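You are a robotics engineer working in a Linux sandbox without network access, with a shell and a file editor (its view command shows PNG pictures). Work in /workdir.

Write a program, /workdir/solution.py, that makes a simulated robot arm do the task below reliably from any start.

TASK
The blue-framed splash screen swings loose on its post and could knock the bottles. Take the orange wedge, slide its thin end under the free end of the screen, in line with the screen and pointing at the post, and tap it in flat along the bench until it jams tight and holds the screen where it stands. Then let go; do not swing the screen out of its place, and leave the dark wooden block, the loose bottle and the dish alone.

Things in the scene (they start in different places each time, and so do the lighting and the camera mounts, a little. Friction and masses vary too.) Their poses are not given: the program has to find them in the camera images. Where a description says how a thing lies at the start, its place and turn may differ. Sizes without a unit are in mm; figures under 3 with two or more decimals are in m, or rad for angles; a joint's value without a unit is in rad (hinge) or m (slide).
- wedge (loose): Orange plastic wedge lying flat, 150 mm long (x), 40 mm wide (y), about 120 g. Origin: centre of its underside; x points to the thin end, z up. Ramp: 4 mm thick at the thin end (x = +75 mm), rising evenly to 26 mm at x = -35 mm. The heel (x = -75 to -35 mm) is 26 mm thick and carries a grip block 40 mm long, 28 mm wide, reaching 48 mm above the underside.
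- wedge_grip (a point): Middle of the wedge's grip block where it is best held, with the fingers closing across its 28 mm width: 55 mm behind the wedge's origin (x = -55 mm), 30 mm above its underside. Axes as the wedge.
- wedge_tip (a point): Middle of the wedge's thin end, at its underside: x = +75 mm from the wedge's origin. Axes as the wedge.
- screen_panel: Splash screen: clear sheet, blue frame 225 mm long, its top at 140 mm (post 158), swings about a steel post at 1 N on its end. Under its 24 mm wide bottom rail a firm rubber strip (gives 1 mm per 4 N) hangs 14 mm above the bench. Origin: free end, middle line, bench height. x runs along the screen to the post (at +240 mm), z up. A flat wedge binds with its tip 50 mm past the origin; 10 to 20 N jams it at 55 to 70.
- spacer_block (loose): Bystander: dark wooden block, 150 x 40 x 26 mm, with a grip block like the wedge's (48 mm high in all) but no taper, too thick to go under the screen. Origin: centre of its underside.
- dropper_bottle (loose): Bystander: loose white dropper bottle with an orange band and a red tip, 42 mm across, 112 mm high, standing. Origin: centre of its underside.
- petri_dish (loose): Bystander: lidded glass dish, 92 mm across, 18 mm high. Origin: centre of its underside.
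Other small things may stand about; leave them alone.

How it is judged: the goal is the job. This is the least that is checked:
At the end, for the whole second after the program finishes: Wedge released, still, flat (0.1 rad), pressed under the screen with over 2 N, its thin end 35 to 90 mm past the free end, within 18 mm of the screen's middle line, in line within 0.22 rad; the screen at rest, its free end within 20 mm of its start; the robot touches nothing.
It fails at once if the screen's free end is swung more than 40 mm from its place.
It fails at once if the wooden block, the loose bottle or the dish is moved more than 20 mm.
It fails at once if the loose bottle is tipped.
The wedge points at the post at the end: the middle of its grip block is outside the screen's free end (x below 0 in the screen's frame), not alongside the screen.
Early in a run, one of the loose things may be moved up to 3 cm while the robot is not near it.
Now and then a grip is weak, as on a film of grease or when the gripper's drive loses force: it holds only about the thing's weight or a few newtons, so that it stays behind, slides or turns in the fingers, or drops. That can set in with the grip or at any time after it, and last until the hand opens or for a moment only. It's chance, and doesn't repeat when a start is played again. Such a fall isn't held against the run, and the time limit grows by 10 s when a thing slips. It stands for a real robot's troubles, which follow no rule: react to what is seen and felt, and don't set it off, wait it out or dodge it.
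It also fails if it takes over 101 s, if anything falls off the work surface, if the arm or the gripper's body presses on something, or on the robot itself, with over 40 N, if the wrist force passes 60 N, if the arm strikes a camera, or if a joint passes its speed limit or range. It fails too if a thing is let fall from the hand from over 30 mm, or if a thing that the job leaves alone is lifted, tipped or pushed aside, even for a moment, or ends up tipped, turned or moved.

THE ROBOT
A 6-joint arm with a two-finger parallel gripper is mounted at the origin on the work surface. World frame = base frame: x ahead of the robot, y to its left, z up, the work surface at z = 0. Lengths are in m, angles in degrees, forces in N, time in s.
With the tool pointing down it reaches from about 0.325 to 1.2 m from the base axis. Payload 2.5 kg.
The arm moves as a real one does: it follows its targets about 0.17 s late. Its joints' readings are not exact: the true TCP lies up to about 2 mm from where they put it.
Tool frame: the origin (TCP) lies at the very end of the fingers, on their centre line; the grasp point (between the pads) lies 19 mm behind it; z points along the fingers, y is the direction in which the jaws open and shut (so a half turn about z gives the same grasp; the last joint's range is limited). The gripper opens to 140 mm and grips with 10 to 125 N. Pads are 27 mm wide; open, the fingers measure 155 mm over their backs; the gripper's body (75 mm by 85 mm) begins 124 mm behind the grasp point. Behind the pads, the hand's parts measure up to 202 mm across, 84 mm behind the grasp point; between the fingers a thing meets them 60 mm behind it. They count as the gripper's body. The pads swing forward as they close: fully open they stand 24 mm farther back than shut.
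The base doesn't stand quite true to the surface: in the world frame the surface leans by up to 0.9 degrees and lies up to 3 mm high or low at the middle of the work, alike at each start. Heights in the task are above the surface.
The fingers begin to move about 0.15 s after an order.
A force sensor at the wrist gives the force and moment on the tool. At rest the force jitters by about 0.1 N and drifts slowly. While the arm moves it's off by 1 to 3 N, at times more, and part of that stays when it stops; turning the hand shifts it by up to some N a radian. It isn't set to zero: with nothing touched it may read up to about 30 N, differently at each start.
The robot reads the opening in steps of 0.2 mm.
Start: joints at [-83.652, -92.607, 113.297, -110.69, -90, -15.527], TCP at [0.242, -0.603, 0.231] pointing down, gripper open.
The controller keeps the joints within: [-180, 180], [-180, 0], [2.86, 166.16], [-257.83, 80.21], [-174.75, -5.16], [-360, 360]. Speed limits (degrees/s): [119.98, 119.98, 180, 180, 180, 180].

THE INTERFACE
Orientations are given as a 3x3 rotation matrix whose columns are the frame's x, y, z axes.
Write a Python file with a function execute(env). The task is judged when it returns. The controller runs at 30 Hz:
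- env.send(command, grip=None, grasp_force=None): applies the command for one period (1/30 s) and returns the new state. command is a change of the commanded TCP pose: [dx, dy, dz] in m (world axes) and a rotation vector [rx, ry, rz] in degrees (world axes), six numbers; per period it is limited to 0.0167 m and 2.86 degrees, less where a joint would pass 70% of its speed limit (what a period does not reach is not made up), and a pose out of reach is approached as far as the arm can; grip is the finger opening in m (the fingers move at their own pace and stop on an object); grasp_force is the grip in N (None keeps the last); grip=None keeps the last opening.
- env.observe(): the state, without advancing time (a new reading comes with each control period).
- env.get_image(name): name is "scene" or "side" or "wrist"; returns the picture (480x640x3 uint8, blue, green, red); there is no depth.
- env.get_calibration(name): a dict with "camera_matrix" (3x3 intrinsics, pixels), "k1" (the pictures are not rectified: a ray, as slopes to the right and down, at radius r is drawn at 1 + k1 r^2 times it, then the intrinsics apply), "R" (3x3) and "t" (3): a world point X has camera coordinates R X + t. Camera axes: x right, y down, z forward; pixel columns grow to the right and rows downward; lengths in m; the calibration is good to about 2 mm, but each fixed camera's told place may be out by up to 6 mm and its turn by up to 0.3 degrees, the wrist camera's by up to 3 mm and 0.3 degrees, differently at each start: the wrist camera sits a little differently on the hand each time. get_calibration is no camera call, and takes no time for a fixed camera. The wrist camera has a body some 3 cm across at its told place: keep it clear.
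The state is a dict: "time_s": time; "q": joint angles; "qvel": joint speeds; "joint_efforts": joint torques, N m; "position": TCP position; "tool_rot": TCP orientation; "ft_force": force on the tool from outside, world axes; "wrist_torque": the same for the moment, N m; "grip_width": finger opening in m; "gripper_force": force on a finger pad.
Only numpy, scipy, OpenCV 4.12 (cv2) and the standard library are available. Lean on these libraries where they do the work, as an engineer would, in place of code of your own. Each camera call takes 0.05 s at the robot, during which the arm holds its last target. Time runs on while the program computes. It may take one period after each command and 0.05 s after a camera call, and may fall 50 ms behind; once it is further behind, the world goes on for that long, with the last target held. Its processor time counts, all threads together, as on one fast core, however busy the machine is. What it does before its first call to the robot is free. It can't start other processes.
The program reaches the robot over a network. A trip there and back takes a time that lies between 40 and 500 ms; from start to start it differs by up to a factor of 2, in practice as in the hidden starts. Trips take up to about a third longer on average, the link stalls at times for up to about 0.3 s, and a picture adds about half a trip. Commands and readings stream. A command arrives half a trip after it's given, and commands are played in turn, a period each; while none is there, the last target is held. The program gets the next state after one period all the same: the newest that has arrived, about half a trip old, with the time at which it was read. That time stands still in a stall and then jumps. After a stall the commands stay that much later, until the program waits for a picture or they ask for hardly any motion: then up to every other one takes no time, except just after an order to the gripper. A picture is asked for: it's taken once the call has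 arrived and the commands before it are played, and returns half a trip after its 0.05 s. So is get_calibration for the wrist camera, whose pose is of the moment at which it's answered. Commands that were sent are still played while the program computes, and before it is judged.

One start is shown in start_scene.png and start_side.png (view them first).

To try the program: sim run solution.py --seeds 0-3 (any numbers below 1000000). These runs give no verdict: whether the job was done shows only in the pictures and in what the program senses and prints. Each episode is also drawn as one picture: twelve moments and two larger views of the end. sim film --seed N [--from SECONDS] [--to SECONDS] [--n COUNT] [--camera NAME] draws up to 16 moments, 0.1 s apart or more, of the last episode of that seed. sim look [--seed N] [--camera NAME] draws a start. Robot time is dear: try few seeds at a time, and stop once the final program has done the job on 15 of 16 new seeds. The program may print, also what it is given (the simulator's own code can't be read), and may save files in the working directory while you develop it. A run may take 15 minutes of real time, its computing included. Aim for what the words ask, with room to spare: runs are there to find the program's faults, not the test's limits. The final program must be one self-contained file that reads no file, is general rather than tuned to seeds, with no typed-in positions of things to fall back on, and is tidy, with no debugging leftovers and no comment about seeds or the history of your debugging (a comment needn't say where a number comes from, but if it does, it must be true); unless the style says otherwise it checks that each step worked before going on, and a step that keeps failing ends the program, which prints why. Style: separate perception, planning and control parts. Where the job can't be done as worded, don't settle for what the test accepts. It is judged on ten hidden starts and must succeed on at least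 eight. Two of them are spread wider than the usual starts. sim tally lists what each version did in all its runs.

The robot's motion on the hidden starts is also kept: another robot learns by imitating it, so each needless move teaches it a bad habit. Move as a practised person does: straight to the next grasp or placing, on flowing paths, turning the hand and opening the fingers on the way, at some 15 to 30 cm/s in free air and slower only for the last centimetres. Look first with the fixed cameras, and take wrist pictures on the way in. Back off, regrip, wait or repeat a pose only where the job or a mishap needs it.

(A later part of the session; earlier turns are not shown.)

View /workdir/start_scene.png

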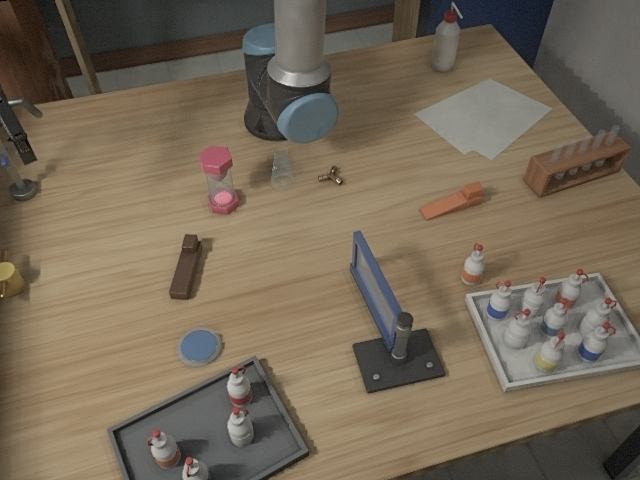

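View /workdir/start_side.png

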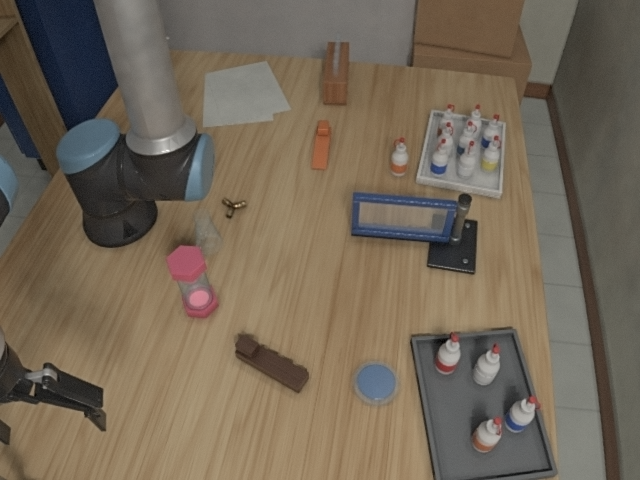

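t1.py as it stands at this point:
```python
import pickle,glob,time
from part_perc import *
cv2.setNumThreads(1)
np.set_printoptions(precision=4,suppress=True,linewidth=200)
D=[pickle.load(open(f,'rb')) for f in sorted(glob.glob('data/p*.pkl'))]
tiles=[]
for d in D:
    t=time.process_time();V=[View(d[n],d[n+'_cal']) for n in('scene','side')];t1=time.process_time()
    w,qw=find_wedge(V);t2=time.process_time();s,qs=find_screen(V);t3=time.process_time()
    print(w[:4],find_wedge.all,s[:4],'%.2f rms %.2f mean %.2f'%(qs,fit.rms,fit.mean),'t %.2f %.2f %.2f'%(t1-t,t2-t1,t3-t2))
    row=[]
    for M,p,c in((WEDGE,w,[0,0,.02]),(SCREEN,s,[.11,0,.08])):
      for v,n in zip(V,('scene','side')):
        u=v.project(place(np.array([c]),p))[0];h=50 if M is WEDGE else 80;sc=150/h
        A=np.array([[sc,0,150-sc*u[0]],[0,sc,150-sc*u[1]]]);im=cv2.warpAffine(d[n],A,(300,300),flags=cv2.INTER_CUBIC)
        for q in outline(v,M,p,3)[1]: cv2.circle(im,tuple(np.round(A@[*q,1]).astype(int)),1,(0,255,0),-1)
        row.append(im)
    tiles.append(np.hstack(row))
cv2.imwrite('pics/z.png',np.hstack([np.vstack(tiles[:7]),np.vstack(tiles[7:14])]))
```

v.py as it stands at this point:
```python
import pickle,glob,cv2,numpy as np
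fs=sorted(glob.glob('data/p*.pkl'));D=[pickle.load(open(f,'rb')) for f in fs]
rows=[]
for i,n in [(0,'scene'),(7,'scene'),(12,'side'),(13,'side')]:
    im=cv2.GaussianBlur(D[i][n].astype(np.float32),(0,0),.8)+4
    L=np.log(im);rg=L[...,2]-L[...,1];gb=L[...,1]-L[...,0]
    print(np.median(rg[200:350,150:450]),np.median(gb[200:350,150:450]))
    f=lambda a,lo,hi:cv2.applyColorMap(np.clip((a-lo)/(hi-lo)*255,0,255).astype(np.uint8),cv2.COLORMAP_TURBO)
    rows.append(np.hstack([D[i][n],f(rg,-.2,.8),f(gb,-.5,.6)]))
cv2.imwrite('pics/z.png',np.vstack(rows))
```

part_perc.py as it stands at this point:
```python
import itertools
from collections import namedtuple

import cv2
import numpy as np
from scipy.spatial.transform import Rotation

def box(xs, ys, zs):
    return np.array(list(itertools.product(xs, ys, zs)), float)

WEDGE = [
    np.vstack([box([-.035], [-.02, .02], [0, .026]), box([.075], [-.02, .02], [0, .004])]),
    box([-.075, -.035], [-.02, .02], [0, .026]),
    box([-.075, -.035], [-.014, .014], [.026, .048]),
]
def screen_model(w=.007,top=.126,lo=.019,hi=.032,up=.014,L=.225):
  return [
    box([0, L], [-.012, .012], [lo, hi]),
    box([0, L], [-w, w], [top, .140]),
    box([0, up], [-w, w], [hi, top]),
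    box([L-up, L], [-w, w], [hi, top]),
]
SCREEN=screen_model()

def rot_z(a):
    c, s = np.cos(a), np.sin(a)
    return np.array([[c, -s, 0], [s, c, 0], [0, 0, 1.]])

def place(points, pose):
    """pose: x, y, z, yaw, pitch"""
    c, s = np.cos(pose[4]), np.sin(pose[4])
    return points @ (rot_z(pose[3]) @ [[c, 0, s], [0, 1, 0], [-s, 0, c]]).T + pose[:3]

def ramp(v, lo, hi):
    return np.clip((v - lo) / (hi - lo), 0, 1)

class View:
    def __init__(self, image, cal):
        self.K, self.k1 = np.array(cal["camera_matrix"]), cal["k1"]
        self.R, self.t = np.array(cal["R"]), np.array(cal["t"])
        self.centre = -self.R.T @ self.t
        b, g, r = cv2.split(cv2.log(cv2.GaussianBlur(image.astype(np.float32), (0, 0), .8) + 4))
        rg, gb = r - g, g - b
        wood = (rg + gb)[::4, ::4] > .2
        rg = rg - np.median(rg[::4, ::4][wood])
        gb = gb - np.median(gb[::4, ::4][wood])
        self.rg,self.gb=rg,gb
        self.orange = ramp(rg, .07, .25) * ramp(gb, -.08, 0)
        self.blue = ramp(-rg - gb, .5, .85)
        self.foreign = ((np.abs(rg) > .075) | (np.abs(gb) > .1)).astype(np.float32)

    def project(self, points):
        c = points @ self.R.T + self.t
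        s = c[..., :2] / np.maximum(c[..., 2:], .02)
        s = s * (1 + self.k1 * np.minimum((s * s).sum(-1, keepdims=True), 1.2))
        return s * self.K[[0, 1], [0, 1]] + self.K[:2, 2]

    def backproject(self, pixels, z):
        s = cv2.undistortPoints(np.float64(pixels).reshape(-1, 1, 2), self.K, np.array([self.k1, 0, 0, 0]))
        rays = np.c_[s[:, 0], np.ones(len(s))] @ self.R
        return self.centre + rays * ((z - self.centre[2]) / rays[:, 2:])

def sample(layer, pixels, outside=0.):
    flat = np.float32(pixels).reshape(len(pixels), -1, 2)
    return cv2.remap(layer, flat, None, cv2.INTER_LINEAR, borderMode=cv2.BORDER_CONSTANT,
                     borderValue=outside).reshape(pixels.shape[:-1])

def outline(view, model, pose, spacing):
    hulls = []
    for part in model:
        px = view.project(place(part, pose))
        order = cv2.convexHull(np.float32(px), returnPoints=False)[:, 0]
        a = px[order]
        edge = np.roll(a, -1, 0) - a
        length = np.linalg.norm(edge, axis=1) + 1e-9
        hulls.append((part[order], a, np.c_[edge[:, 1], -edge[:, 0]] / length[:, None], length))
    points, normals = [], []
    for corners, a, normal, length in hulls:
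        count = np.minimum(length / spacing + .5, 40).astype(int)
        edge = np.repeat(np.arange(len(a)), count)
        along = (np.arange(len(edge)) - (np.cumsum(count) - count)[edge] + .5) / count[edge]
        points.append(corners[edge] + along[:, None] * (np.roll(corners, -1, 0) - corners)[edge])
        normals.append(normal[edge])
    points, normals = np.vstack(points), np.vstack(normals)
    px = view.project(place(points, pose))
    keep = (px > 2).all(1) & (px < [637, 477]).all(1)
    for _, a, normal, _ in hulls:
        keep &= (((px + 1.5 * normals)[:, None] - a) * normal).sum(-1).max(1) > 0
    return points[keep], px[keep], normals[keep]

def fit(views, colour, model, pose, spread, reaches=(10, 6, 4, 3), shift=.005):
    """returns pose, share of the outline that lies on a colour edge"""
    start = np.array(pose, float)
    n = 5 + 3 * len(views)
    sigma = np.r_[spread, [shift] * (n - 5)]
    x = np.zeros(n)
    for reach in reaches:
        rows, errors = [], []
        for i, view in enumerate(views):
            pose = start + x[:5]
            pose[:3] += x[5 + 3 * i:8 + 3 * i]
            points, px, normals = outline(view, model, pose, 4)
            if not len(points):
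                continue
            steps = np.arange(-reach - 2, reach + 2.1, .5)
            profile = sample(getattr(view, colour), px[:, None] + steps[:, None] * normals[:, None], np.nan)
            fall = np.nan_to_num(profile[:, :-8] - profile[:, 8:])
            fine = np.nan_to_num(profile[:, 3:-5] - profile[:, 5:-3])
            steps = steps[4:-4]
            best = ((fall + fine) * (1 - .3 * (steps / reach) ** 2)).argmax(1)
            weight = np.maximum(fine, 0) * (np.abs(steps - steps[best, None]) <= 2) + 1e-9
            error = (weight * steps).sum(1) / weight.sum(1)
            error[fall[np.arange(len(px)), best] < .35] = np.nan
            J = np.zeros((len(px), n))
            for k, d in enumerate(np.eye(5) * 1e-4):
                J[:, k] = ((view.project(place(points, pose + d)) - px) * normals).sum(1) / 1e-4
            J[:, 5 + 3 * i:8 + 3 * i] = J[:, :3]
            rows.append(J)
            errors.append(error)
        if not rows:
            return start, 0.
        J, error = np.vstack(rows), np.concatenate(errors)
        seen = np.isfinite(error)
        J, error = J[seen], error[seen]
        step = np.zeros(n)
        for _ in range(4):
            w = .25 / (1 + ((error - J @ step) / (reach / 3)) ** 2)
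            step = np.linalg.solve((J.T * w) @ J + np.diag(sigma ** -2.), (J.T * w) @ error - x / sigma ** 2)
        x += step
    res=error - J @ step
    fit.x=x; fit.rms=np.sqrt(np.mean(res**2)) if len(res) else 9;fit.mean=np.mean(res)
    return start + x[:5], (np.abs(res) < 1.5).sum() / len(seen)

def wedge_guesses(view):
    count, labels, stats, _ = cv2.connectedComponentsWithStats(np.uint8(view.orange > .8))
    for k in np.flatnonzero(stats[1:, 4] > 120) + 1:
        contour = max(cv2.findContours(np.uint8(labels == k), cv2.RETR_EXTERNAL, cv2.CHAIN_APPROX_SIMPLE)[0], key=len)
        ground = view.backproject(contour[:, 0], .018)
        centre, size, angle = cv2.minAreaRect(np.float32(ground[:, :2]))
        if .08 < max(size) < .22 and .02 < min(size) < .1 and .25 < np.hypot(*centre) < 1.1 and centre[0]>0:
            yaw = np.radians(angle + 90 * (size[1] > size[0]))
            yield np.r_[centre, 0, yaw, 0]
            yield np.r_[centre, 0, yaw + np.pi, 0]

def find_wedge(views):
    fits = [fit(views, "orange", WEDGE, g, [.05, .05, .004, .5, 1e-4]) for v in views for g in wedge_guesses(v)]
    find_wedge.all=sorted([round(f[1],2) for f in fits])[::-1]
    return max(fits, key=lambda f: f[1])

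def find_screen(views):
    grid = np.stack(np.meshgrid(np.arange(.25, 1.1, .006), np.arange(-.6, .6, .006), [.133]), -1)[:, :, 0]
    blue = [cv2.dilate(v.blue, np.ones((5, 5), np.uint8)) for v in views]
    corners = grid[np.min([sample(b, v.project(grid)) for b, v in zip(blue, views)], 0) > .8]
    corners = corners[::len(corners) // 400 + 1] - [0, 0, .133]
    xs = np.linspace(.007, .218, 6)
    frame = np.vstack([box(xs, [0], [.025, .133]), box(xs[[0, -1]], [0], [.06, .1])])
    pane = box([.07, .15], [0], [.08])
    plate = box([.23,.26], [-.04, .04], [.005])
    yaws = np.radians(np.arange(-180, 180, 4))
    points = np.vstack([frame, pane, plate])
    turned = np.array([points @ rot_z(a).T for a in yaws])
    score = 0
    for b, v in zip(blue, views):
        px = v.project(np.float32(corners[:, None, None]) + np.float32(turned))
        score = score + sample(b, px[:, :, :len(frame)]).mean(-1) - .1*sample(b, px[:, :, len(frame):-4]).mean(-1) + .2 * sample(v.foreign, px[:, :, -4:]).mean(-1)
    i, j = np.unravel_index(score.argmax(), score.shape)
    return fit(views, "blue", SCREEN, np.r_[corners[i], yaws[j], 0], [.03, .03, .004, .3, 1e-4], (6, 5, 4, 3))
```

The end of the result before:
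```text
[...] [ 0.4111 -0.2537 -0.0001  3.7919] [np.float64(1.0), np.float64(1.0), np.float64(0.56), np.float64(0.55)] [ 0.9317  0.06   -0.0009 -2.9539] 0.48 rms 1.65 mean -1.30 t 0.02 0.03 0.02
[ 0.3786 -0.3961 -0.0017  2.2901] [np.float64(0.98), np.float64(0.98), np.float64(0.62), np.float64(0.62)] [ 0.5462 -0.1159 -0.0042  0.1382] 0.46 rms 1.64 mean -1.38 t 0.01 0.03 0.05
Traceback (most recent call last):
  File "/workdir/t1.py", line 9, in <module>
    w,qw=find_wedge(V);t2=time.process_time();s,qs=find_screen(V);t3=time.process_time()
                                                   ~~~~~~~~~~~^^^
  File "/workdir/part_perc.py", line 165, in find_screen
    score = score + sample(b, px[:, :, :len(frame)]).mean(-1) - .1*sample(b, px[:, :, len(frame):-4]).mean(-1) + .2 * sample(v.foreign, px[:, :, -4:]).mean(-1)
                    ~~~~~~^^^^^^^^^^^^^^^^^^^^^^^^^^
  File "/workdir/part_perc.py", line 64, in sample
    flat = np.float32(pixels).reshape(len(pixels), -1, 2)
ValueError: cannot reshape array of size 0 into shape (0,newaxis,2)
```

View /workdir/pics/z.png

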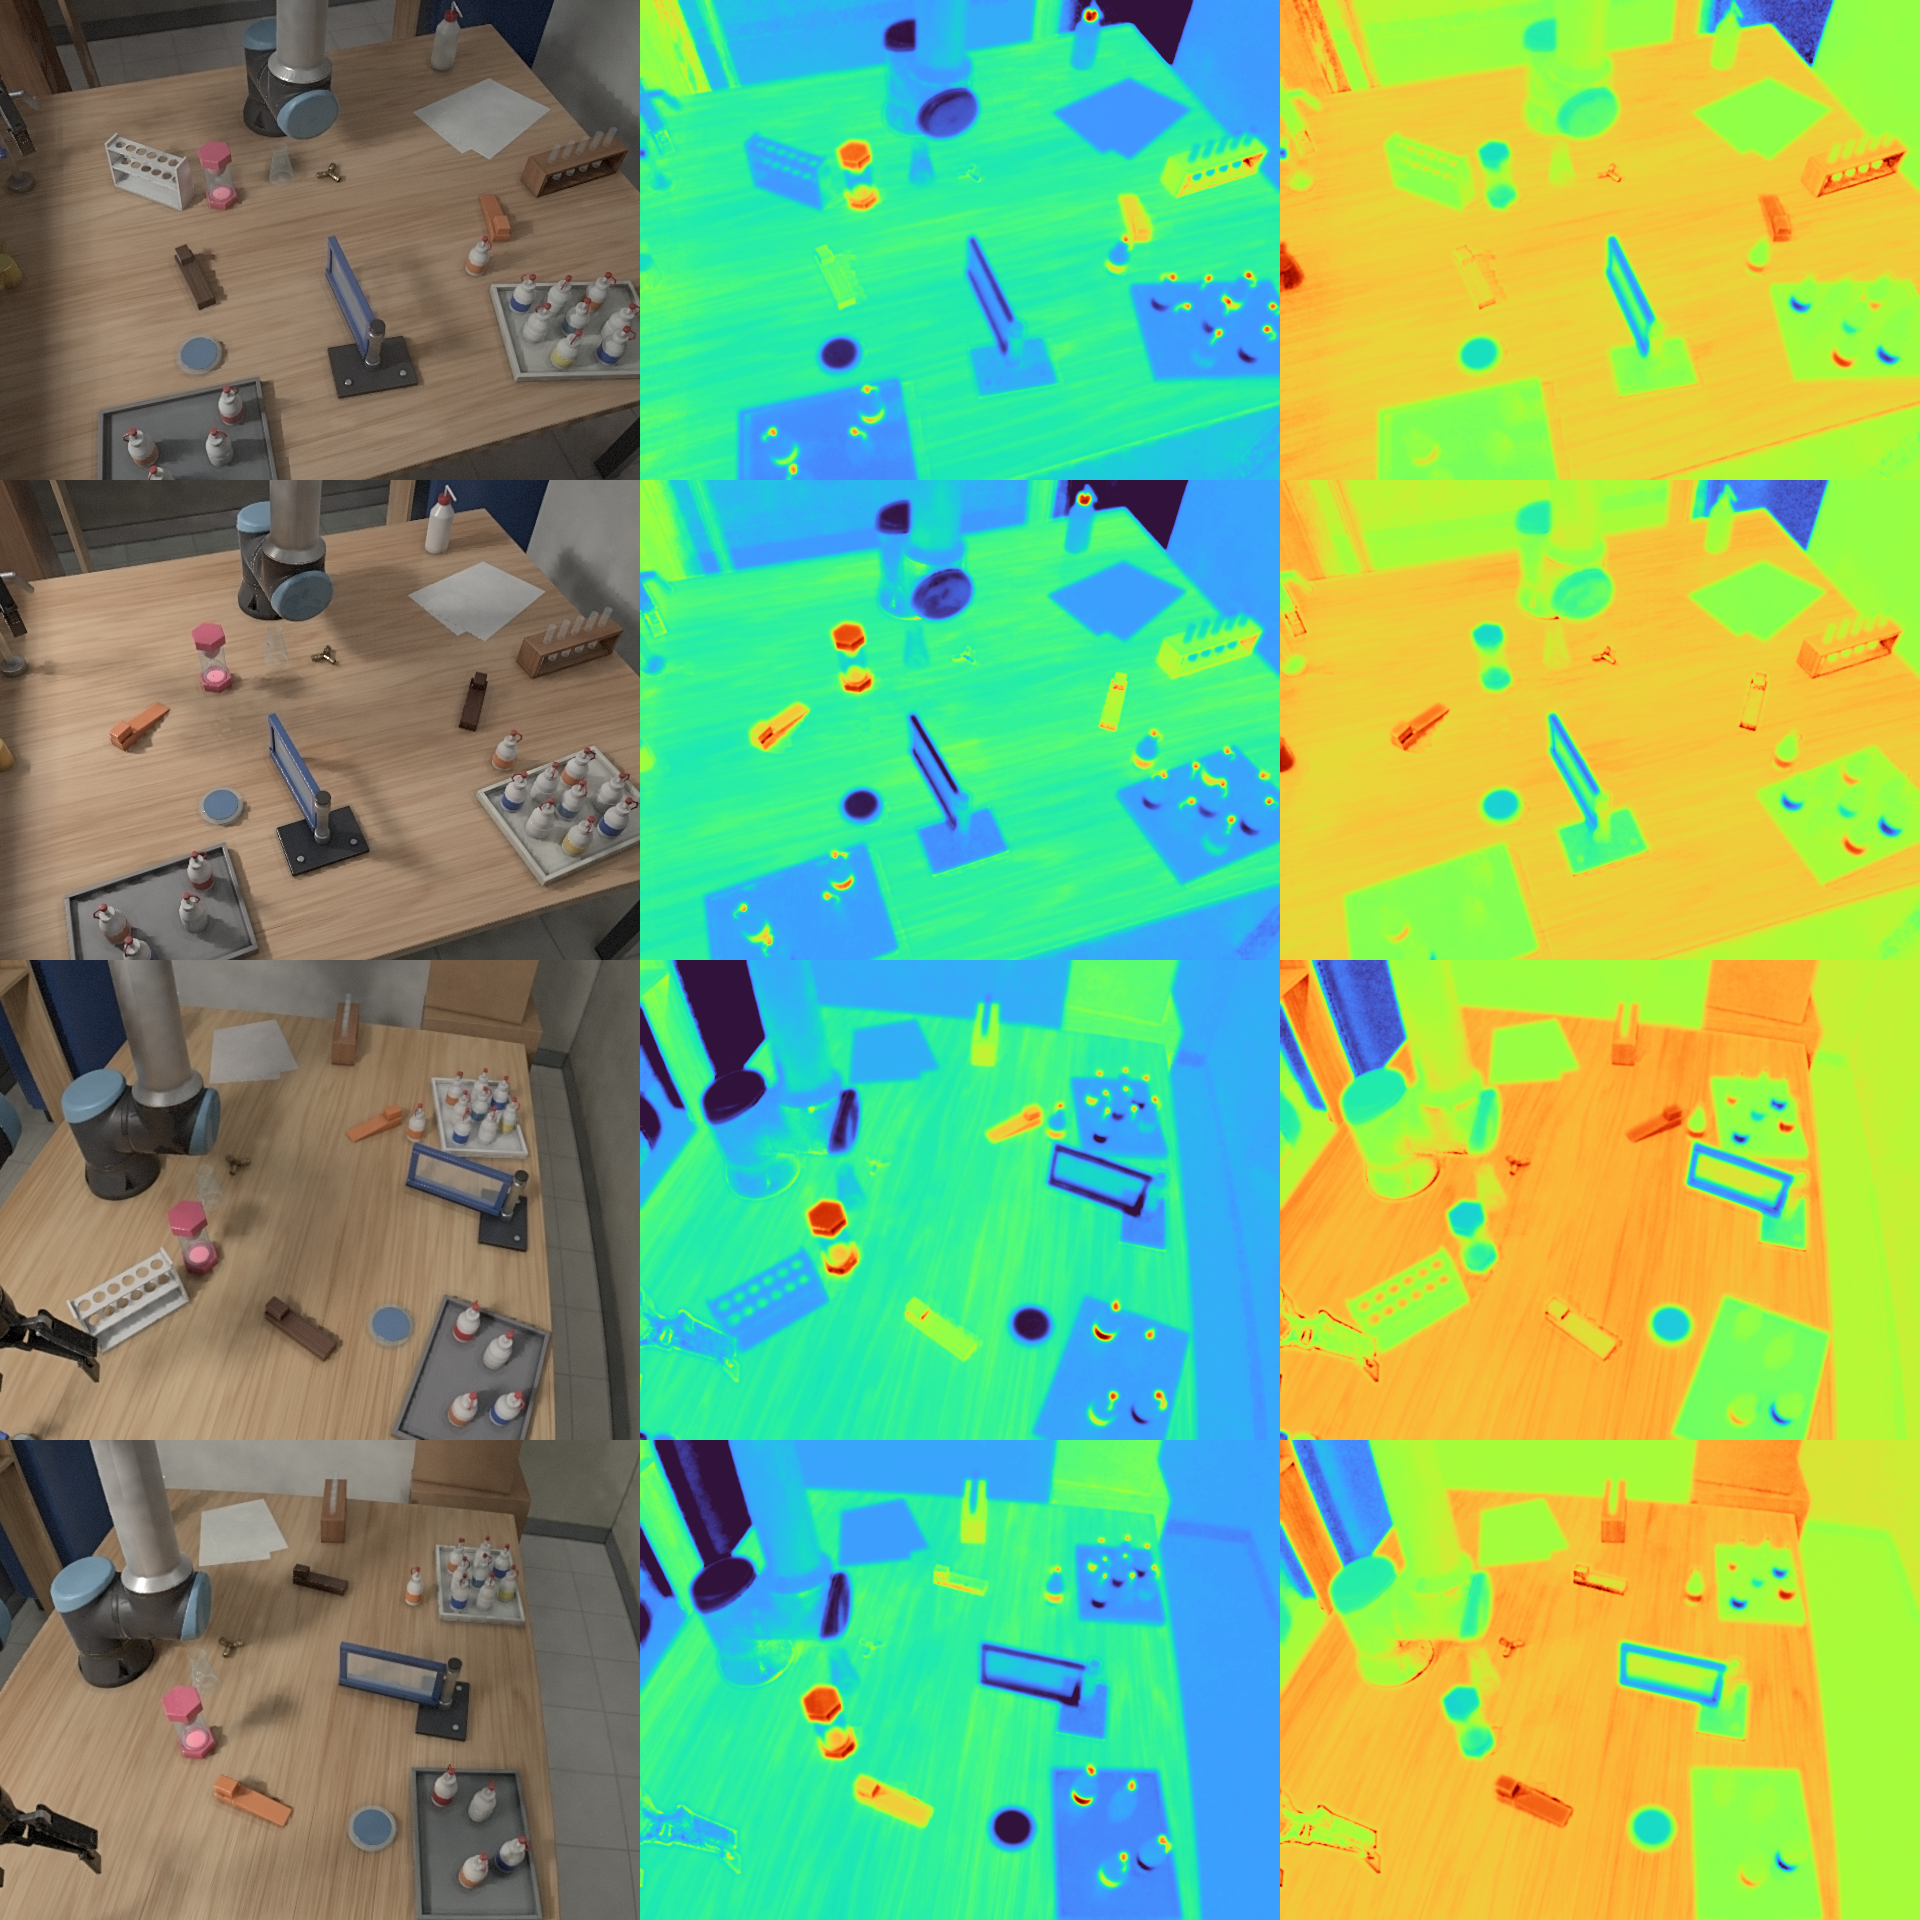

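```bash
cd /workdir; python3 - <<'E'
s=open('part_perc.py').read()
s=s.replace("ramp(-rg - gb, .5, .85)","ramp(-rg - gb, .25, .7)")
s=s[:s.index('def find_screen')]+'''def find_screen(views):
    grid = np.stack(np.meshgrid(np.arange(.25, 1.1, .006), np.arange(-.6, .6, .006), [.133]), -1)[:, :, 0]
    blue = [cv2.dilate(v.blue, np.ones((5, 5), np.uint8)) for v in views]
    corners = grid[np.min([sample(b, v.project(grid)) for b, v in zip(blue, views)], 0) > .75]
    corners = corners[::len(corners) // 400 + 1] - [0, 0, .133]
    xs = np.linspace(.007, .218, 6)
    frame = np.vstack([box(xs, [0], [.025, .133]), box(xs[[0, -1]], [0], [.06, .1])])
    yaws = np.radians(np.arange(-90, 90, 3))
    points = corners[:, None, None] + np.array([frame @ rot_z(a).T for a in yaws])
    score = sum(sample(b, v.project(points)).mean(-1) for b, v in zip(blue, views))
    i, j = np.unravel_index(score.argmax(), score.shape)
    pose = np.r_[corners[i], yaws[j], 0]
    reverse = np.r_[place(np.array([.225, 0, 0]), pose), yaws[j] + np.pi, 0]
    plate = box([.19, .22, .25], [-.05, -.035, .035, .05], [.005])
    sc=lambda p: np.min([sample(v.foreign, v.project(place(plate, p))) for v in views], 0).mean()
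    print('   %d %.2f %.2f'%(len(corners),sc(pose),sc(reverse)),end=' ')
    pose = max(pose, reverse, key=sc)
    return fit(views, "blue", SCREEN, pose, [.03, .03, .004, .3, 1e-4], (6, 5, 4, 3))
'''
s=s.replace("sorted([round(f[1],2) for f in fits])[::-1]","np.sort([f[1] for f in fits])[::-1][:3].round(2)")
open('part_perc.py','w').write(s)
E
OMP_NUM_THREADS=1 python3 t1.py
```

View /workdir/pics/z.png

```text
   162 0.83 0.33 [0.5207 0.4204 0.0013 2.8865] [0.94 0.94 0.6 ] [ 0.5854 -0.0187 -0.0004  0.0487] 0.79 rms 0.96 mean -0.16 t 0.02 0.04 0.04
   158 0.83 0.25 [ 0.4382 -0.3964 -0.0018  0.7667] [0.88 0.88 0.56] [ 0.7026  0.0704 -0.0029 -0.0175] 0.84 rms 0.91 mean -0.49 t 0.02 0.04 0.04
   174 0.92 0.17 [ 0.4892 -0.2946 -0.0009  0.4084] [0.89 0.89 0.65] [ 0.6966 -0.0222 -0.0014 -0.0398] 0.82 rms 0.74 mean -0.37 t 0.01 0.04 0.04
   159 0.75 0.33 [0.472  0.284  0.002  4.1018] [0.98 0.98 0.56] [ 0.6926  0.1752  0.0003 -0.2773] 0.77 rms 0.88 mean -0.12 t 0.01 0.06 0.03
   170 0.79 0.17 [0.4372 0.3643 0.0003 1.7221] [1.  1.  0.6] [ 0.5352  0.0964 -0.0015 -0.1975] 0.87 rms 0.70 mean -0.12 t 0.01 0.03 0.05
   202 1.00 0.10 [0.4643 0.2694 0.0004 1.4218] [0.99 0.99 0.52] [ 0.7003 -0.0648 -0.0015 -0.0437] 0.88 rms 0.71 mean -0.18 t 0.01 0.03 0.06
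   192 1.00 0.26 [ 0.4111 -0.2537 -0.0001  3.7919] [1.   1.   0.56] [ 0.7132  0.0157 -0.0016  0.2022] 0.79 rms 0.90 mean -0.51 t 0.01 0.03 0.05
   169 0.83 0.32 [ 0.3786 -0.3961 -0.0017  2.2901] [0.98 0.98 0.62] [ 0.5455 -0.1206 -0.003   0.1549] 0.81 rms 0.98 mean -0.51 t 0.01 0.03 0.05
   176 0.99 0.33 [ 0.4721  0.3571 -0.002   2.0692] [1.  1.  0.5] [ 0.5065  0.1019 -0.0037  0.2182] 0.81 rms 0.92 mean -0.68 t 0.01 0.02 0.04
   179 0.75 0.17 [ 0.4544 -0.4425 -0.0003  2.1362] [0.95 0.94 0.66] [ 0.539   0.0258 -0.0014 -0.1665] 0.90 rms 0.67 mean -0.23 t 0.01 0.02 0.04
   168 0.95 0.33 [ 0.3639  0.2765 -0.0001  5.4973] [0.99 0.99 0.65] [ 0.6749  0.0766 -0.0015 -0.0797] 0.82 rms 0.75 mean -0.21 t 0.01 0.03 0.05
   137 0.84 0.00 [0.4444 0.3166 0.002  4.9101] [1.   1.   0.69] [ 0.7038 -0.0073  0.0004 -0.2747] 0.84 rms 0.71 mean -0.26 t 0.01 0.03 0.03
   183 0.83 0.17 [ 0.589   0.279  -0.0001  3.8326] [0.94 0.94 0.48] [ 0.6962  0.0937 -0.0009 -0.2711] 0.85 rms 0.69 mean -0.05 t 0.01 0.03 0.04
   117 0.75 0.00 [ 0.441  -0.3245 -0.0022  6.0535] [0.92 0.92 0.71] [ 0.6116 -0.0086  0.0001 -0.146 ] 0.48 rms 1.10 mean -0.59 t 0.01 0.03 0.04
```

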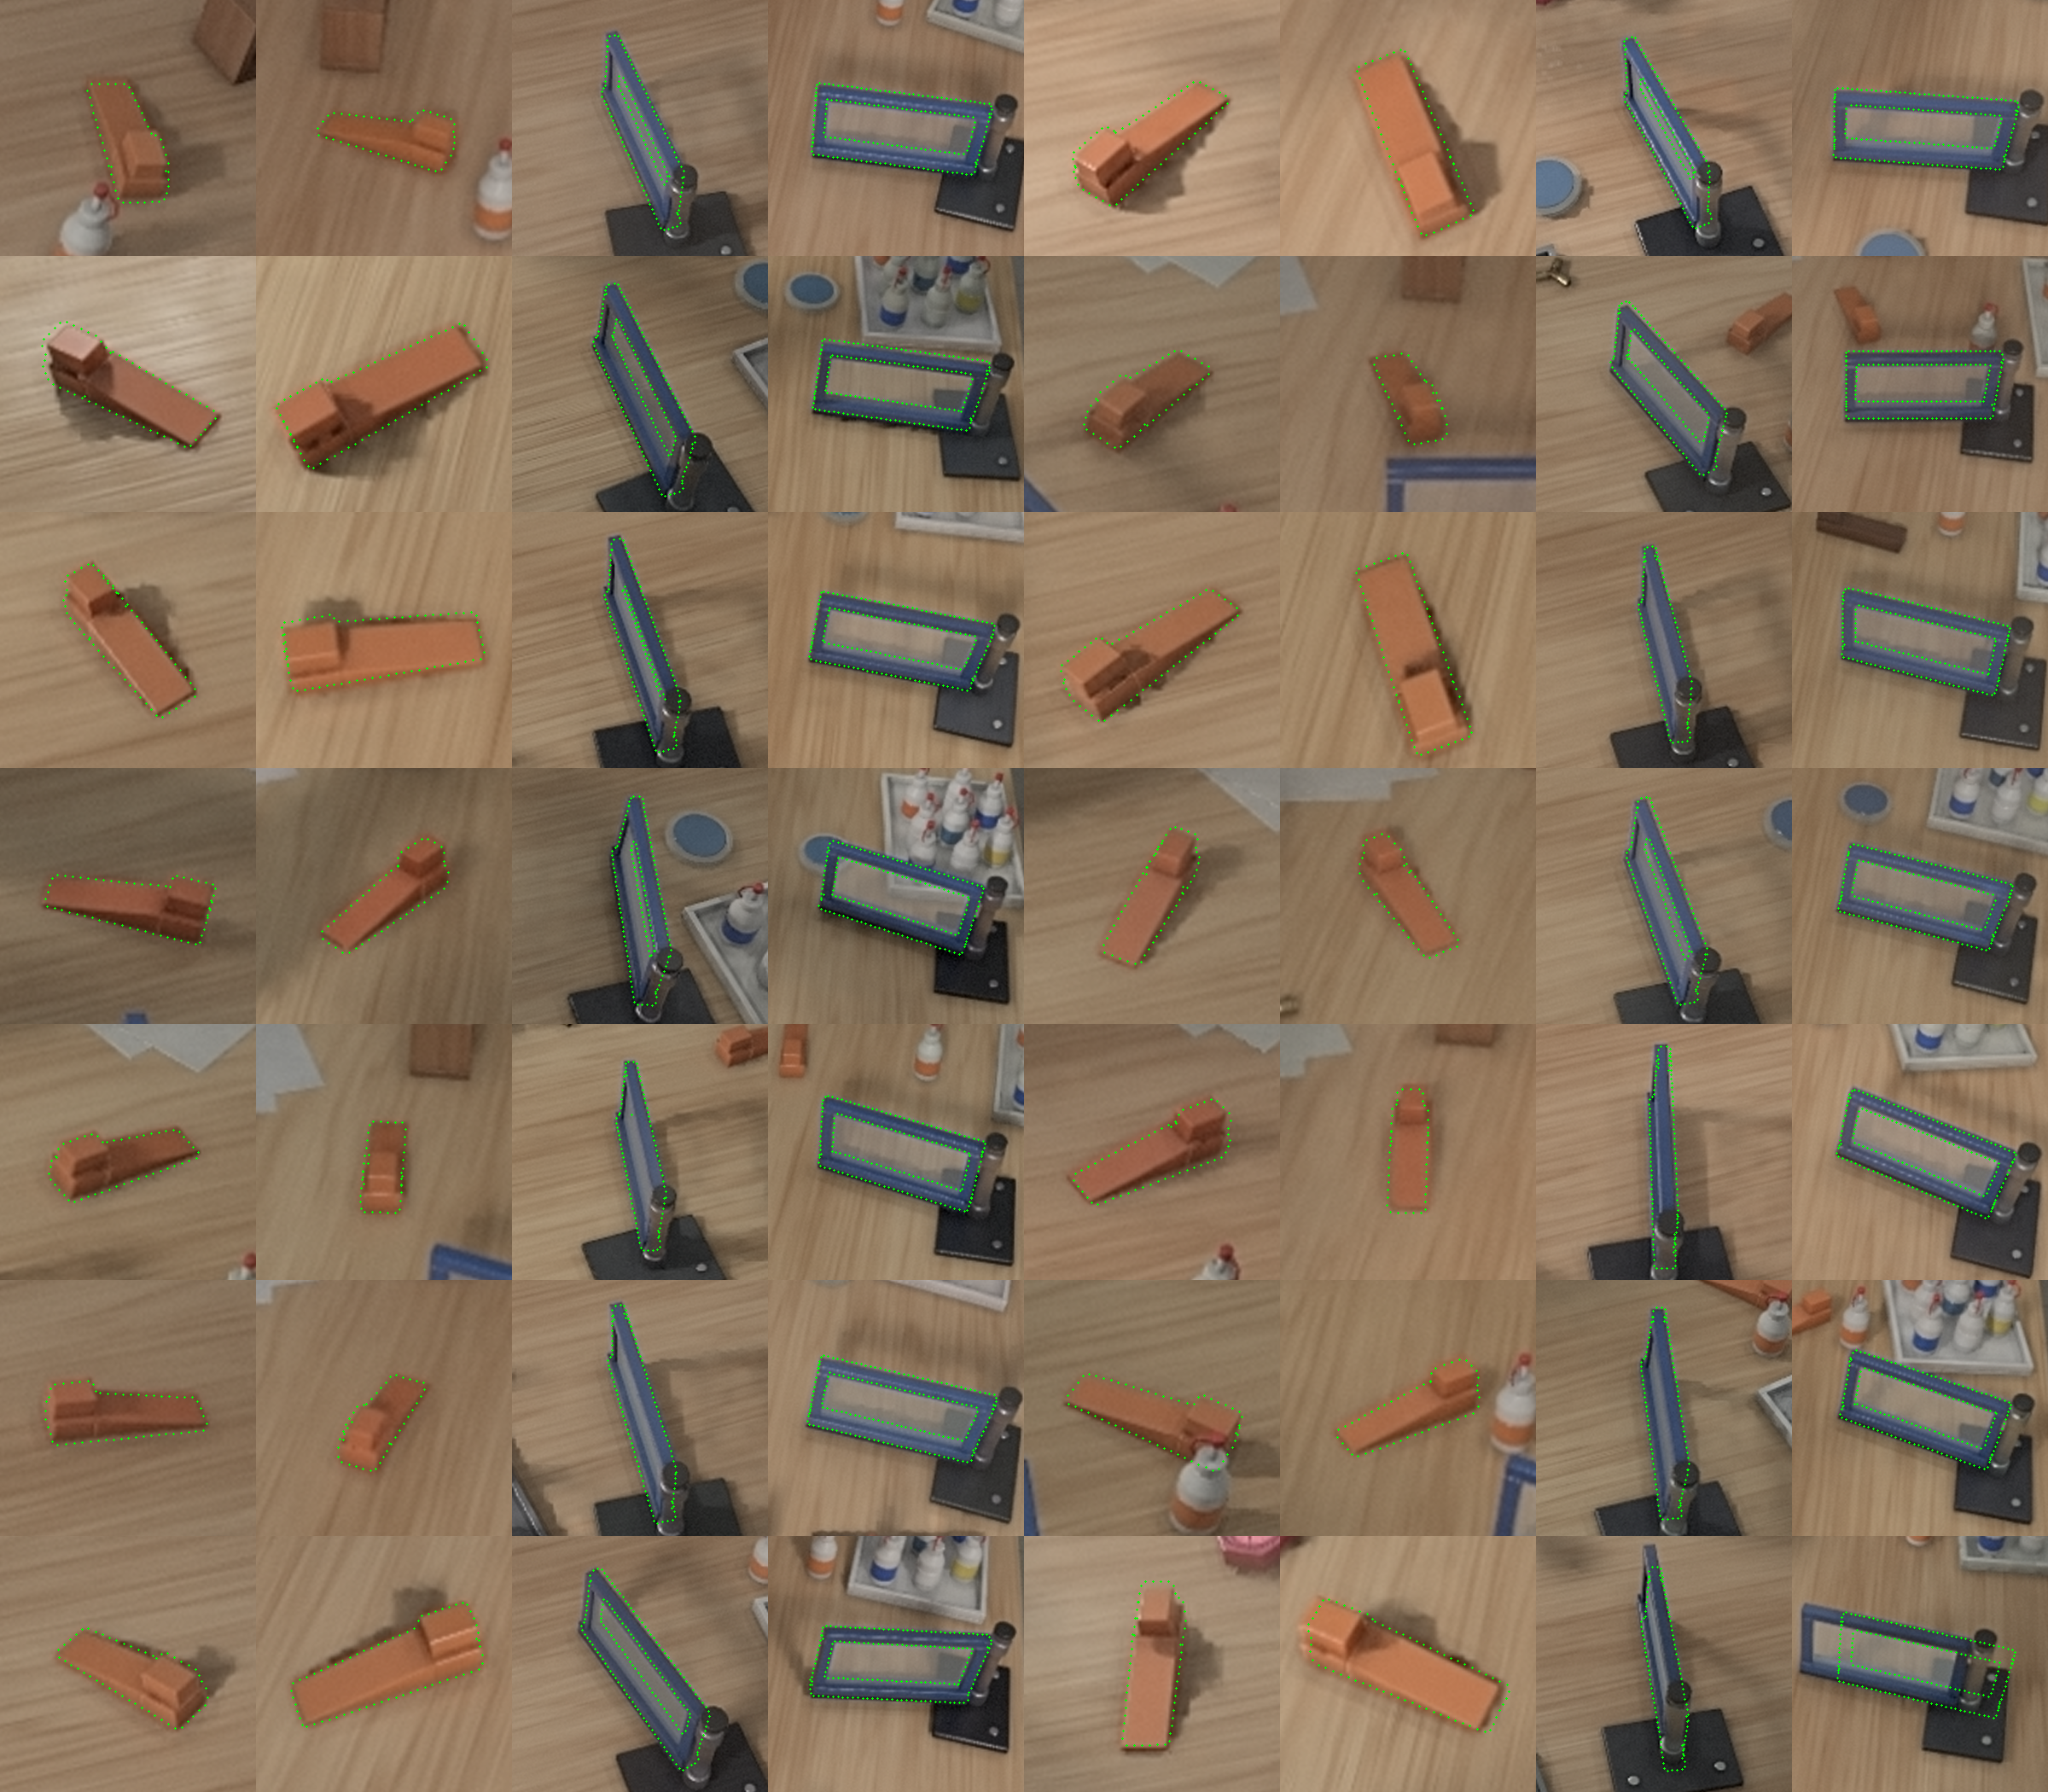

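```bash
cd /workdir; cat > probe2.py <<'E'
import numpy as np, pickle
def execute(env):
    s=env.observe(); p=np.array(s['position']); log=[]
    def step(q,k=-1):
        nonlocal p
        s=env.send([*(q-p),0,0,0],grip=0.028); p=np.array(q); log.append((k,p.copy(),s)); return s
    def go(q,v=.25):
        a=p.copy();q=np.array(q);n=int(max(np.linalg.norm(q-a)/v,.5)*30)
        for i in range(1,n+1):
            u=i/n; step(a+(q-a)*(3*u*u-2*u**3))
    for k,(x,y) in enumerate([(.42,-.45),(.42,-.08),(.42,.25),(.68,.15)]):
        go([x,y,.23 if k==0 else .12]); go([x,y,.007],.15)
        for i in range(25): s=step(p,k)
        f0=s['ft_force'][2]
        while p[2]>-.012:
            s=step(p-[0,0,.002/30],k)
            if s['ft_force'][2]-f0>4: break
        for i in range(25): s=step(p,k)
        print(p,s['position'],s['ft_force'][2]-f0)
        go([x,y,.12])
    pickle.dump(log,open('/workdir/data/touch.log','wb'))
E
sim run probe2.py --seeds 0; cat > v.py <<'E'
import pickle,numpy as np
np.set_printoptions(precision=3,suppress=True,linewidth=200)
L=pickle.load(open('data/touch.log','rb'))
for k in range(4):
    l=[x for x in L if x[0]==k]
    print(k,l[0][2]['q'],l[0][2]['grip_width'])
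    for _,p,s in l[:25:8]+l[-55::3]: print('%.2f'%s['time_s'],p*1e3,s['position']*1e3,s['ft_force'],s['wrist_torque'])
E
python3 v.py; python3 -c "import matplotlib"
```

```text
seed 0: stopped at 19.70 s: the force at the wrist passed 60 N (19.7 s)
  peaks (forces smoothed over 0.04 s; joint_speed as a share of its limit): {'wrist_N': 60.26, 'joint_speed': 0.26}
  printed:
    [ 0.42  -0.45  -0.007] [ 0.42015057 -0.45015005 -0.00619834] 32.71484974860158
seed 0 drawn, picture: /workdir/pics/film_15_0.png
1 run
Traceback (most recent call last):
  File "/workdir/v.py", line 3, in <module>
    L=pickle.load(open('data/touch.log','rb'))
                  ~~~~^^^^^^^^^^^^^^^^^^^^^^^
FileNotFoundError: [Errno 2] No such file or directory: 'data/touch.log'
Traceback (most recent call last):
  File "<string>", line 1, in <module>
    import matplotlib
ModuleNotFoundError: No module named 'matplotlib'
```

```bash
cd /workdir; python3 - <<'E'
s=open('probe2.py').read()
s=s.replace("for k,(x,y) in enumerate([(.42,-.45),(.42,-.08),(.42,.25),(.68,.15)])","for k,(x,y,z) in enumerate([(.42,-.45,-.0045),(.42,-.08,.002),(.42,.25,.007),(.68,.15,.007)])")
s=s.replace("go([x,y,.007],.15)","go([x,y,z+.004],.15); go([x,y,z])").replace(".002/30",".0007/30").replace("f0>4","f0>2.5")
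s=s.replace("        for i in range(25): s=step(p,k)\n        print","        for i in range(25): s=step(p+[0,0,.0007/30],k)\n        pickle.dump(log,open('/workdir/data/touch.log','wb'))\n        print")
open('probe2.py','w').write(s)
E
sim run probe2.py --seeds 0; python3 v.py
```

```text
seed 0: ran (45.54 s)
  peaks (forces smoothed over 0.04 s; joint_speed as a share of its limit): {'wrist_N': 14.71, 'joint_speed': 0.42}
  printed:
    [ 0.42       -0.45       -0.00573667] [ 0.42004326 -0.45002704 -0.0059416 ] 3.3346859036531704
    [ 0.42    -0.08    -0.00108] [ 0.4200872  -0.08005639 -0.00128693] 4.159445771730098
    [0.42       0.25       0.00291667] [0.42009743 0.2499904  0.00269019] 7.8438719707675615
    [6.80000000e-01 1.50000000e-01 3.26666667e-04] [6.80111680e-01 1.50021959e-01 2.31023949e-04] 3.6780106511540573
seed 0 drawn, picture: /workdir/pics/film_16_0.png
1 run
0 [ -63.398  -81.501  129.798 -138.27   -89.998    4.731] 0.027938
2.84 [ 420.  -450.    -4.5] [ 419.916 -449.881    0.486] [  3.861   7.516 -12.95 ] [ 0.248 -0.01   0.061]
3.12 [ 420.  -450.    -4.5] [ 419.986 -449.989   -2.93 ] [  4.129   7.625 -12.904] [ 0.255 -0.02   0.067]
3.36 [ 420.  -450.    -4.5] [ 419.993 -449.978   -4.369] [  3.848   7.502 -12.79 ] [ 0.244 -0.015  0.064]
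3.60 [ 420.  -450.    -4.5] [ 420.017 -450.022   -4.479] [  3.764   7.639 -12.721] [ 0.25  -0.007  0.074]
5.28 [ 420.    -450.      -5.643] [ 420.02  -450.025   -5.293] [  3.88    7.559 -12.731] [ 0.254 -0.003  0.073]
5.39 [ 420.    -450.      -5.713] [ 420.014 -450.014   -5.367] [  3.742   7.669 -12.685] [ 0.249 -0.01   0.062]
5.49 [ 420.    -450.      -5.783] [ 420.032 -450.028   -5.439] [  3.868   7.541 -12.598] [ 0.245 -0.007  0.07 ]
5.56 [ 420.    -450.      -5.853] [ 420.013 -450.049   -5.459] [  3.885   7.568 -12.629] [ 0.25  -0.006  0.067]
5.69 [ 420.    -450.      -5.923] [ 420.019 -449.986   -5.571] [  3.814   7.559 -12.638] [ 0.255 -0.004  0.07 ]
5.78 [ 420.    -450.      -5.993] [ 420.016 -450.032   -5.608] [  3.848   7.479 -12.661] [ 0.248 -0.009  0.085]
5.89 [ 420.    -450.      -6.063] [ 420.019 -450.023   -5.699] [  3.757   7.524 -12.653] [ 0.259 -0.005  0.075]
6.00 [ 420.    -450.      -6.133] [ 420.026 -450.052   -5.781] [  4.013   7.627 -12.609] [ 0.243 -0.004  0.065]
6.09 [ 420.    -450.      -6.203] [ 420.019 -450.021   -5.849] [  3.865   7.718 -12.23 ] [0.313 0.013 0.068]
6.15 [ 420.    -450.      -6.273] [ 420.019 -450.025   -5.891] [  3.691   8.025 -11.491] [0.429 0.051 0.081]
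6.28 [ 420.    -450.      -6.297] [ 420.031 -450.038   -5.94 ] [ 3.057  8.857 -9.606] [0.747 0.182 0.096]
6.39 [ 420.    -450.      -6.227] [ 420.068 -450.058   -5.964] [ 2.796  9.573 -7.726] [1.06  0.318 0.104]
6.48 [ 420.    -450.      -6.157] [ 420.084 -450.041   -5.997] [ 2.339 10.357 -6.127] [1.34  0.45  0.129]
6.58 [ 420.    -450.      -6.087] [ 420.074 -450.046   -6.047] [ 1.878 11.089 -4.376] [1.633 0.608 0.13 ]
6.67 [ 420.    -450.      -6.017] [ 420.092 -450.073   -6.005] [ 1.581 11.644 -3.135] [1.828 0.716 0.135]
6.75 [ 420.    -450.      -5.947] [ 420.099 -450.071   -6.011] [ 1.803 11.457 -3.689] [1.737 0.672 0.12 ]
6.88 [ 420.    -450.      -5.877] [ 420.081 -450.048   -5.979] [ 2.226 10.473 -6.078] [1.367 0.489 0.115]
6.98 [ 420.    -450.      -5.807] [ 420.065 -450.064   -5.956] [ 2.667  9.706 -7.774] [1.065 0.356 0.113]
7.09 [ 420.    -450.      -5.737] [ 420.043 -450.027   -5.942] [ 2.953  9.119 -9.386] [0.822 0.239 0.094]
1 [ -34.804 -101.6    147.983 -136.337  -89.999   33.324] 0.027938
10.33 [420. -80.   2.] [419.838 -79.915   7.585] [  4.084   7.493 -13.412] [ 0.26  -0.003  0.064]
10.57 [420. -80.   2.] [419.997 -80.023   3.662] [  3.771   7.512 -12.529] [ 0.252 -0.004  0.074]
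10.86 [420. -80.   2.] [420.011 -80.007   2.098] [  3.849   7.561 -12.608] [ 0.256 -0.005  0.063]
11.12 [420. -80.   2.] [420.009 -79.988   2.013] [  3.922   7.58  -12.667] [ 0.244 -0.01   0.071]
15.39 [420.    -80.     -0.987] [420.006 -80.005  -0.656] [  3.82    7.5   -12.628] [ 0.248 -0.005  0.068]
15.49 [420.    -80.     -1.057] [420.014 -80.013  -0.692] [  3.789   7.563 -12.693] [ 0.259 -0.002  0.073]
15.57 [420.    -80.     -1.127] [420.014 -80.002  -0.75 ] [  3.872   7.561 -12.671] [ 0.247 -0.005  0.074]
15.70 [420.    -80.     -1.197] [419.996 -79.996  -0.853] [  3.849   7.568 -12.646] [ 0.257 -0.011  0.063]
15.78 [420.    -80.     -1.267] [419.995 -80.005  -0.915] [  3.889   7.619 -12.783] [ 0.259 -0.01   0.075]
15.89 [420.    -80.     -1.337] [420.019 -80.052  -0.978] [  3.93    7.569 -12.701] [ 0.26  -0.015  0.065]
15.99 [420.    -80.     -1.407] [419.987 -79.983  -1.081] [  3.761   7.626 -12.618] [ 0.261 -0.003  0.074]
16.06 [420.    -80.     -1.477] [420.017 -80.018  -1.089] [  3.989   7.58  -12.693] [ 0.249 -0.005  0.071]
16.17 [420.    -80.     -1.547] [420.004 -80.025  -1.187] [  3.843   7.615 -12.541] [ 0.264 -0.015  0.064]
16.28 [420.    -80.     -1.617] [420.017 -80.014  -1.246] [  3.349   7.985 -11.369] [0.401 0.121 0.08 ]
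16.40 [420.   -80.    -1.64] [420.076 -80.029  -1.282] [ 2.554  8.451 -9.224] [0.64  0.38  0.095]
16.48 [420.   -80.    -1.57] [420.08  -80.039  -1.325] [ 1.823  9.09  -6.896] [0.894 0.693 0.109]
16.57 [420.  -80.   -1.5] [420.11  -80.032  -1.357] [ 0.69   9.962 -4.189] [1.168 1.096 0.124]
16.69 [420.   -80.    -1.43] [420.114 -80.037  -1.399] [-0.854 10.882 -0.887] [1.521 1.6   0.137]
16.79 [420.   -80.    -1.36] [420.14  -80.059  -1.391] [-1.491 11.11   0.425] [1.673 1.847 0.142]
16.88 [420.   -80.    -1.29] [420.147 -80.048  -1.387] [-0.861 10.803 -0.84 ] [1.537 1.644 0.134]
16.99 [420.   -80.    -1.22] [420.16  -80.058  -1.336] [ 0.221  9.978 -3.655] [1.243 1.234 0.128]
17.09 [420.   -80.    -1.15] [420.129 -80.049  -1.321] [ 1.365  9.292 -6.227] [0.954 0.845 0.111]
17.20 [420.   -80.    -1.08] [420.087 -80.056  -1.287] [ 2.331  8.649 -8.507] [0.707 0.517 0.107]
2 [   9.903  -94.981  141.89  -136.853  -90.002   78.031] 0.027938
20.21 [420. 250.   7.] [419.784 249.904  14.171] [  3.434   7.582 -13.101] [0.254 0.007 0.07 ]
20.48 [420. 250.   7.] [419.98  249.968   8.605] [  3.78    7.549 -12.69 ] [ 0.263 -0.009  0.07 ]
20.76 [420. 250.   7.] [419.992 249.992   7.099] [  4.041   7.652 -12.795] [ 0.256 -0.004  0.061]
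21.03 [420. 250.   7.] [420.003 249.979   7.01 ] [  3.958   7.675 -12.67 ] [0.257 0.004 0.062]
26.72 [420.   250.     3.01] [420.012 249.985   3.361] [  3.821   7.566 -12.665] [0.254 0.012 0.075]
26.82 [420.   250.     2.94] [420.008 249.98    3.288] [  3.756   7.503 -12.659] [0.264 0.003 0.066]
26.89 [420.   250.     2.87] [419.992 249.974   3.248] [  3.812   7.643 -12.654] [0.262 0.01  0.064]
26.92 [420.  250.    2.8] [420.014 249.991   3.233] [  3.833   7.565 -12.686] [0.254 0.001 0.08 ]
27.07 [420.   250.     2.73] [420.023 249.979   3.12 ] [  3.848   7.561 -12.668] [ 0.264 -0.005  0.066]
27.22 [420.   250.     2.66] [420.04  249.992   3.039] [  3.821   7.551 -12.711] [ 0.26  -0.003  0.065]
27.30 [420.   250.     2.59] [420.02  249.959   3.001] [  3.902   7.551 -12.757] [0.259 0.01  0.068]
27.43 [420.   250.     2.52] [420.036 249.966   2.934] [  3.907   7.649 -12.701] [ 0.265 -0.017  0.071]
27.51 [420.   250.     2.45] [420.035 249.982   2.861] [  4.047   7.759 -12.513] [0.26  0.004 0.077]
27.57 [420.   250.     2.38] [420.007 249.992   2.789] [  3.704   7.551 -11.92 ] [0.248 0.047 0.074]
27.73 [420.    250.      2.357] [420.073 249.988   2.74 ] [ 1.839  7.105 -8.049] [0.102 0.721 0.083]
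27.82 [420.    250.      2.427] [420.119 250.018   2.722] [ 0.568  6.693 -5.377] [0.006 1.19  0.096]
27.91 [420.    250.      2.497] [420.094 250.017   2.658] [-0.34   6.333 -3.214] [-0.087  1.566  0.102]
27.98 [420.    250.      2.567] [420.163 250.013   2.676] [-1.418  6.112 -1.238] [-0.164  1.909  0.107]
28.10 [420.    250.      2.637] [420.121 250.022   2.613] [-2.365  5.842  0.867] [-0.263  2.303  0.107]
28.21 [420.    250.      2.707] [420.165 250.014   2.675] [-1.792  6.115 -0.549] [-0.226  2.093  0.116]
28.33 [420.    250.      2.777] [420.112 250.026   2.671] [-0.572  6.396 -3.107] [-0.122  1.627  0.11 ]
28.42 [420.    250.      2.847] [420.097 249.99    2.69 ] [ 0.081  6.645 -4.826] [-0.041  1.317  0.11 ]
28.42 [420.    250.      2.917] [420.097 249.99    2.69 ] [ 0.081  6.645 -4.826] [-0.041  1.317  0.11 ]
3 [  -2.033  -76.291  120.534 -134.189  -90.      66.094] 0.027938
31.37 [680. 150.   7.] [679.744 149.984  17.627] [  3.315   7.535 -14.015] [0.265 0.006 0.07 ]
31.62 [680. 150.   7.] [679.952 149.983   9.543] [  3.752   7.759 -12.45 ] [ 0.259 -0.005  0.068]
31.82 [680. 150.   7.] [679.991 149.976   7.535] [  4.114   7.716 -12.648] [ 0.249 -0.007  0.062]
32.16 [680. 150.   7.] [680.006 150.004   7.029] [  3.949   7.719 -12.51 ] [ 0.27  -0.002  0.069]
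41.57 [680.   150.     0.42] [680.036 149.98    0.774] [  3.993   7.695 -12.564] [ 0.267 -0.001  0.075]
41.66 [680.   150.     0.35] [680.034 150.003   0.73 ] [  3.946   7.914 -12.646] [ 0.267 -0.001  0.071]
41.75 [680.   150.     0.28] [679.992 149.979   0.649] [  3.891   7.911 -12.673] [0.266 0.004 0.077]
41.83 [680.   150.     0.21] [679.99  149.974   0.571] [  3.864   7.739 -12.624] [ 0.268 -0.006  0.072]
41.95 [680.   150.     0.14] [680.031 149.994   0.493] [  3.899   7.673 -12.631] [ 0.274 -0.004  0.074]
42.02 [680.   150.     0.07] [680.026 149.945   0.456] [  3.996   7.813 -12.782] [ 0.258 -0.002  0.074]
42.16 [680. 150.  -0.] [680.014 149.97    0.343] [  3.967   7.721 -12.704] [ 0.258 -0.003  0.085]
42.25 [680.   150.    -0.07] [680.017 149.975   0.289] [  3.951   7.705 -12.262] [0.277 0.02  0.073]
42.32 [680.   150.    -0.14] [680.052 149.955   0.265] [  3.649   7.682 -11.805] [0.273 0.107 0.081]
42.45 [680.   150.    -0.21] [680.084 150.008   0.239] [  2.896   7.629 -10.33 ] [0.294 0.335 0.081]
42.57 [680.    150.     -0.233] [680.094 149.989   0.203] [ 1.997  7.583 -8.805] [0.304 0.618 0.089]
42.64 [680.    150.     -0.163] [680.111 150.002   0.186] [ 1.563  7.527 -7.825] [0.287 0.811 0.102]
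42.77 [680.    150.     -0.093] [680.12  149.995   0.144] [ 0.824  7.586 -6.18 ] [0.296 1.104 0.095]
42.83 [680.    150.     -0.023] [680.107 150.009   0.102] [ 0.378  7.486 -5.259] [0.29  1.292 0.117]
42.94 [680.    150.      0.047] [680.153 149.989   0.138] [-0.443  7.56  -4.081] [0.271 1.538 0.103]
43.06 [680.    150.      0.117] [680.142 150.001   0.132] [ 0.015  7.502 -4.846] [0.267 1.414 0.107]
43.14 [680.    150.      0.187] [680.105 149.988   0.137] [ 0.514  7.66  -5.842] [0.274 1.216 0.099]
43.25 [680.    150.      0.257] [680.113 149.969   0.141] [ 1.267  7.519 -7.345] [0.272 0.927 0.104]
43.35 [680.    150.      0.327] [680.112 150.022   0.231] [ 2.017  7.656 -8.832] [0.27  0.666 0.093]
```

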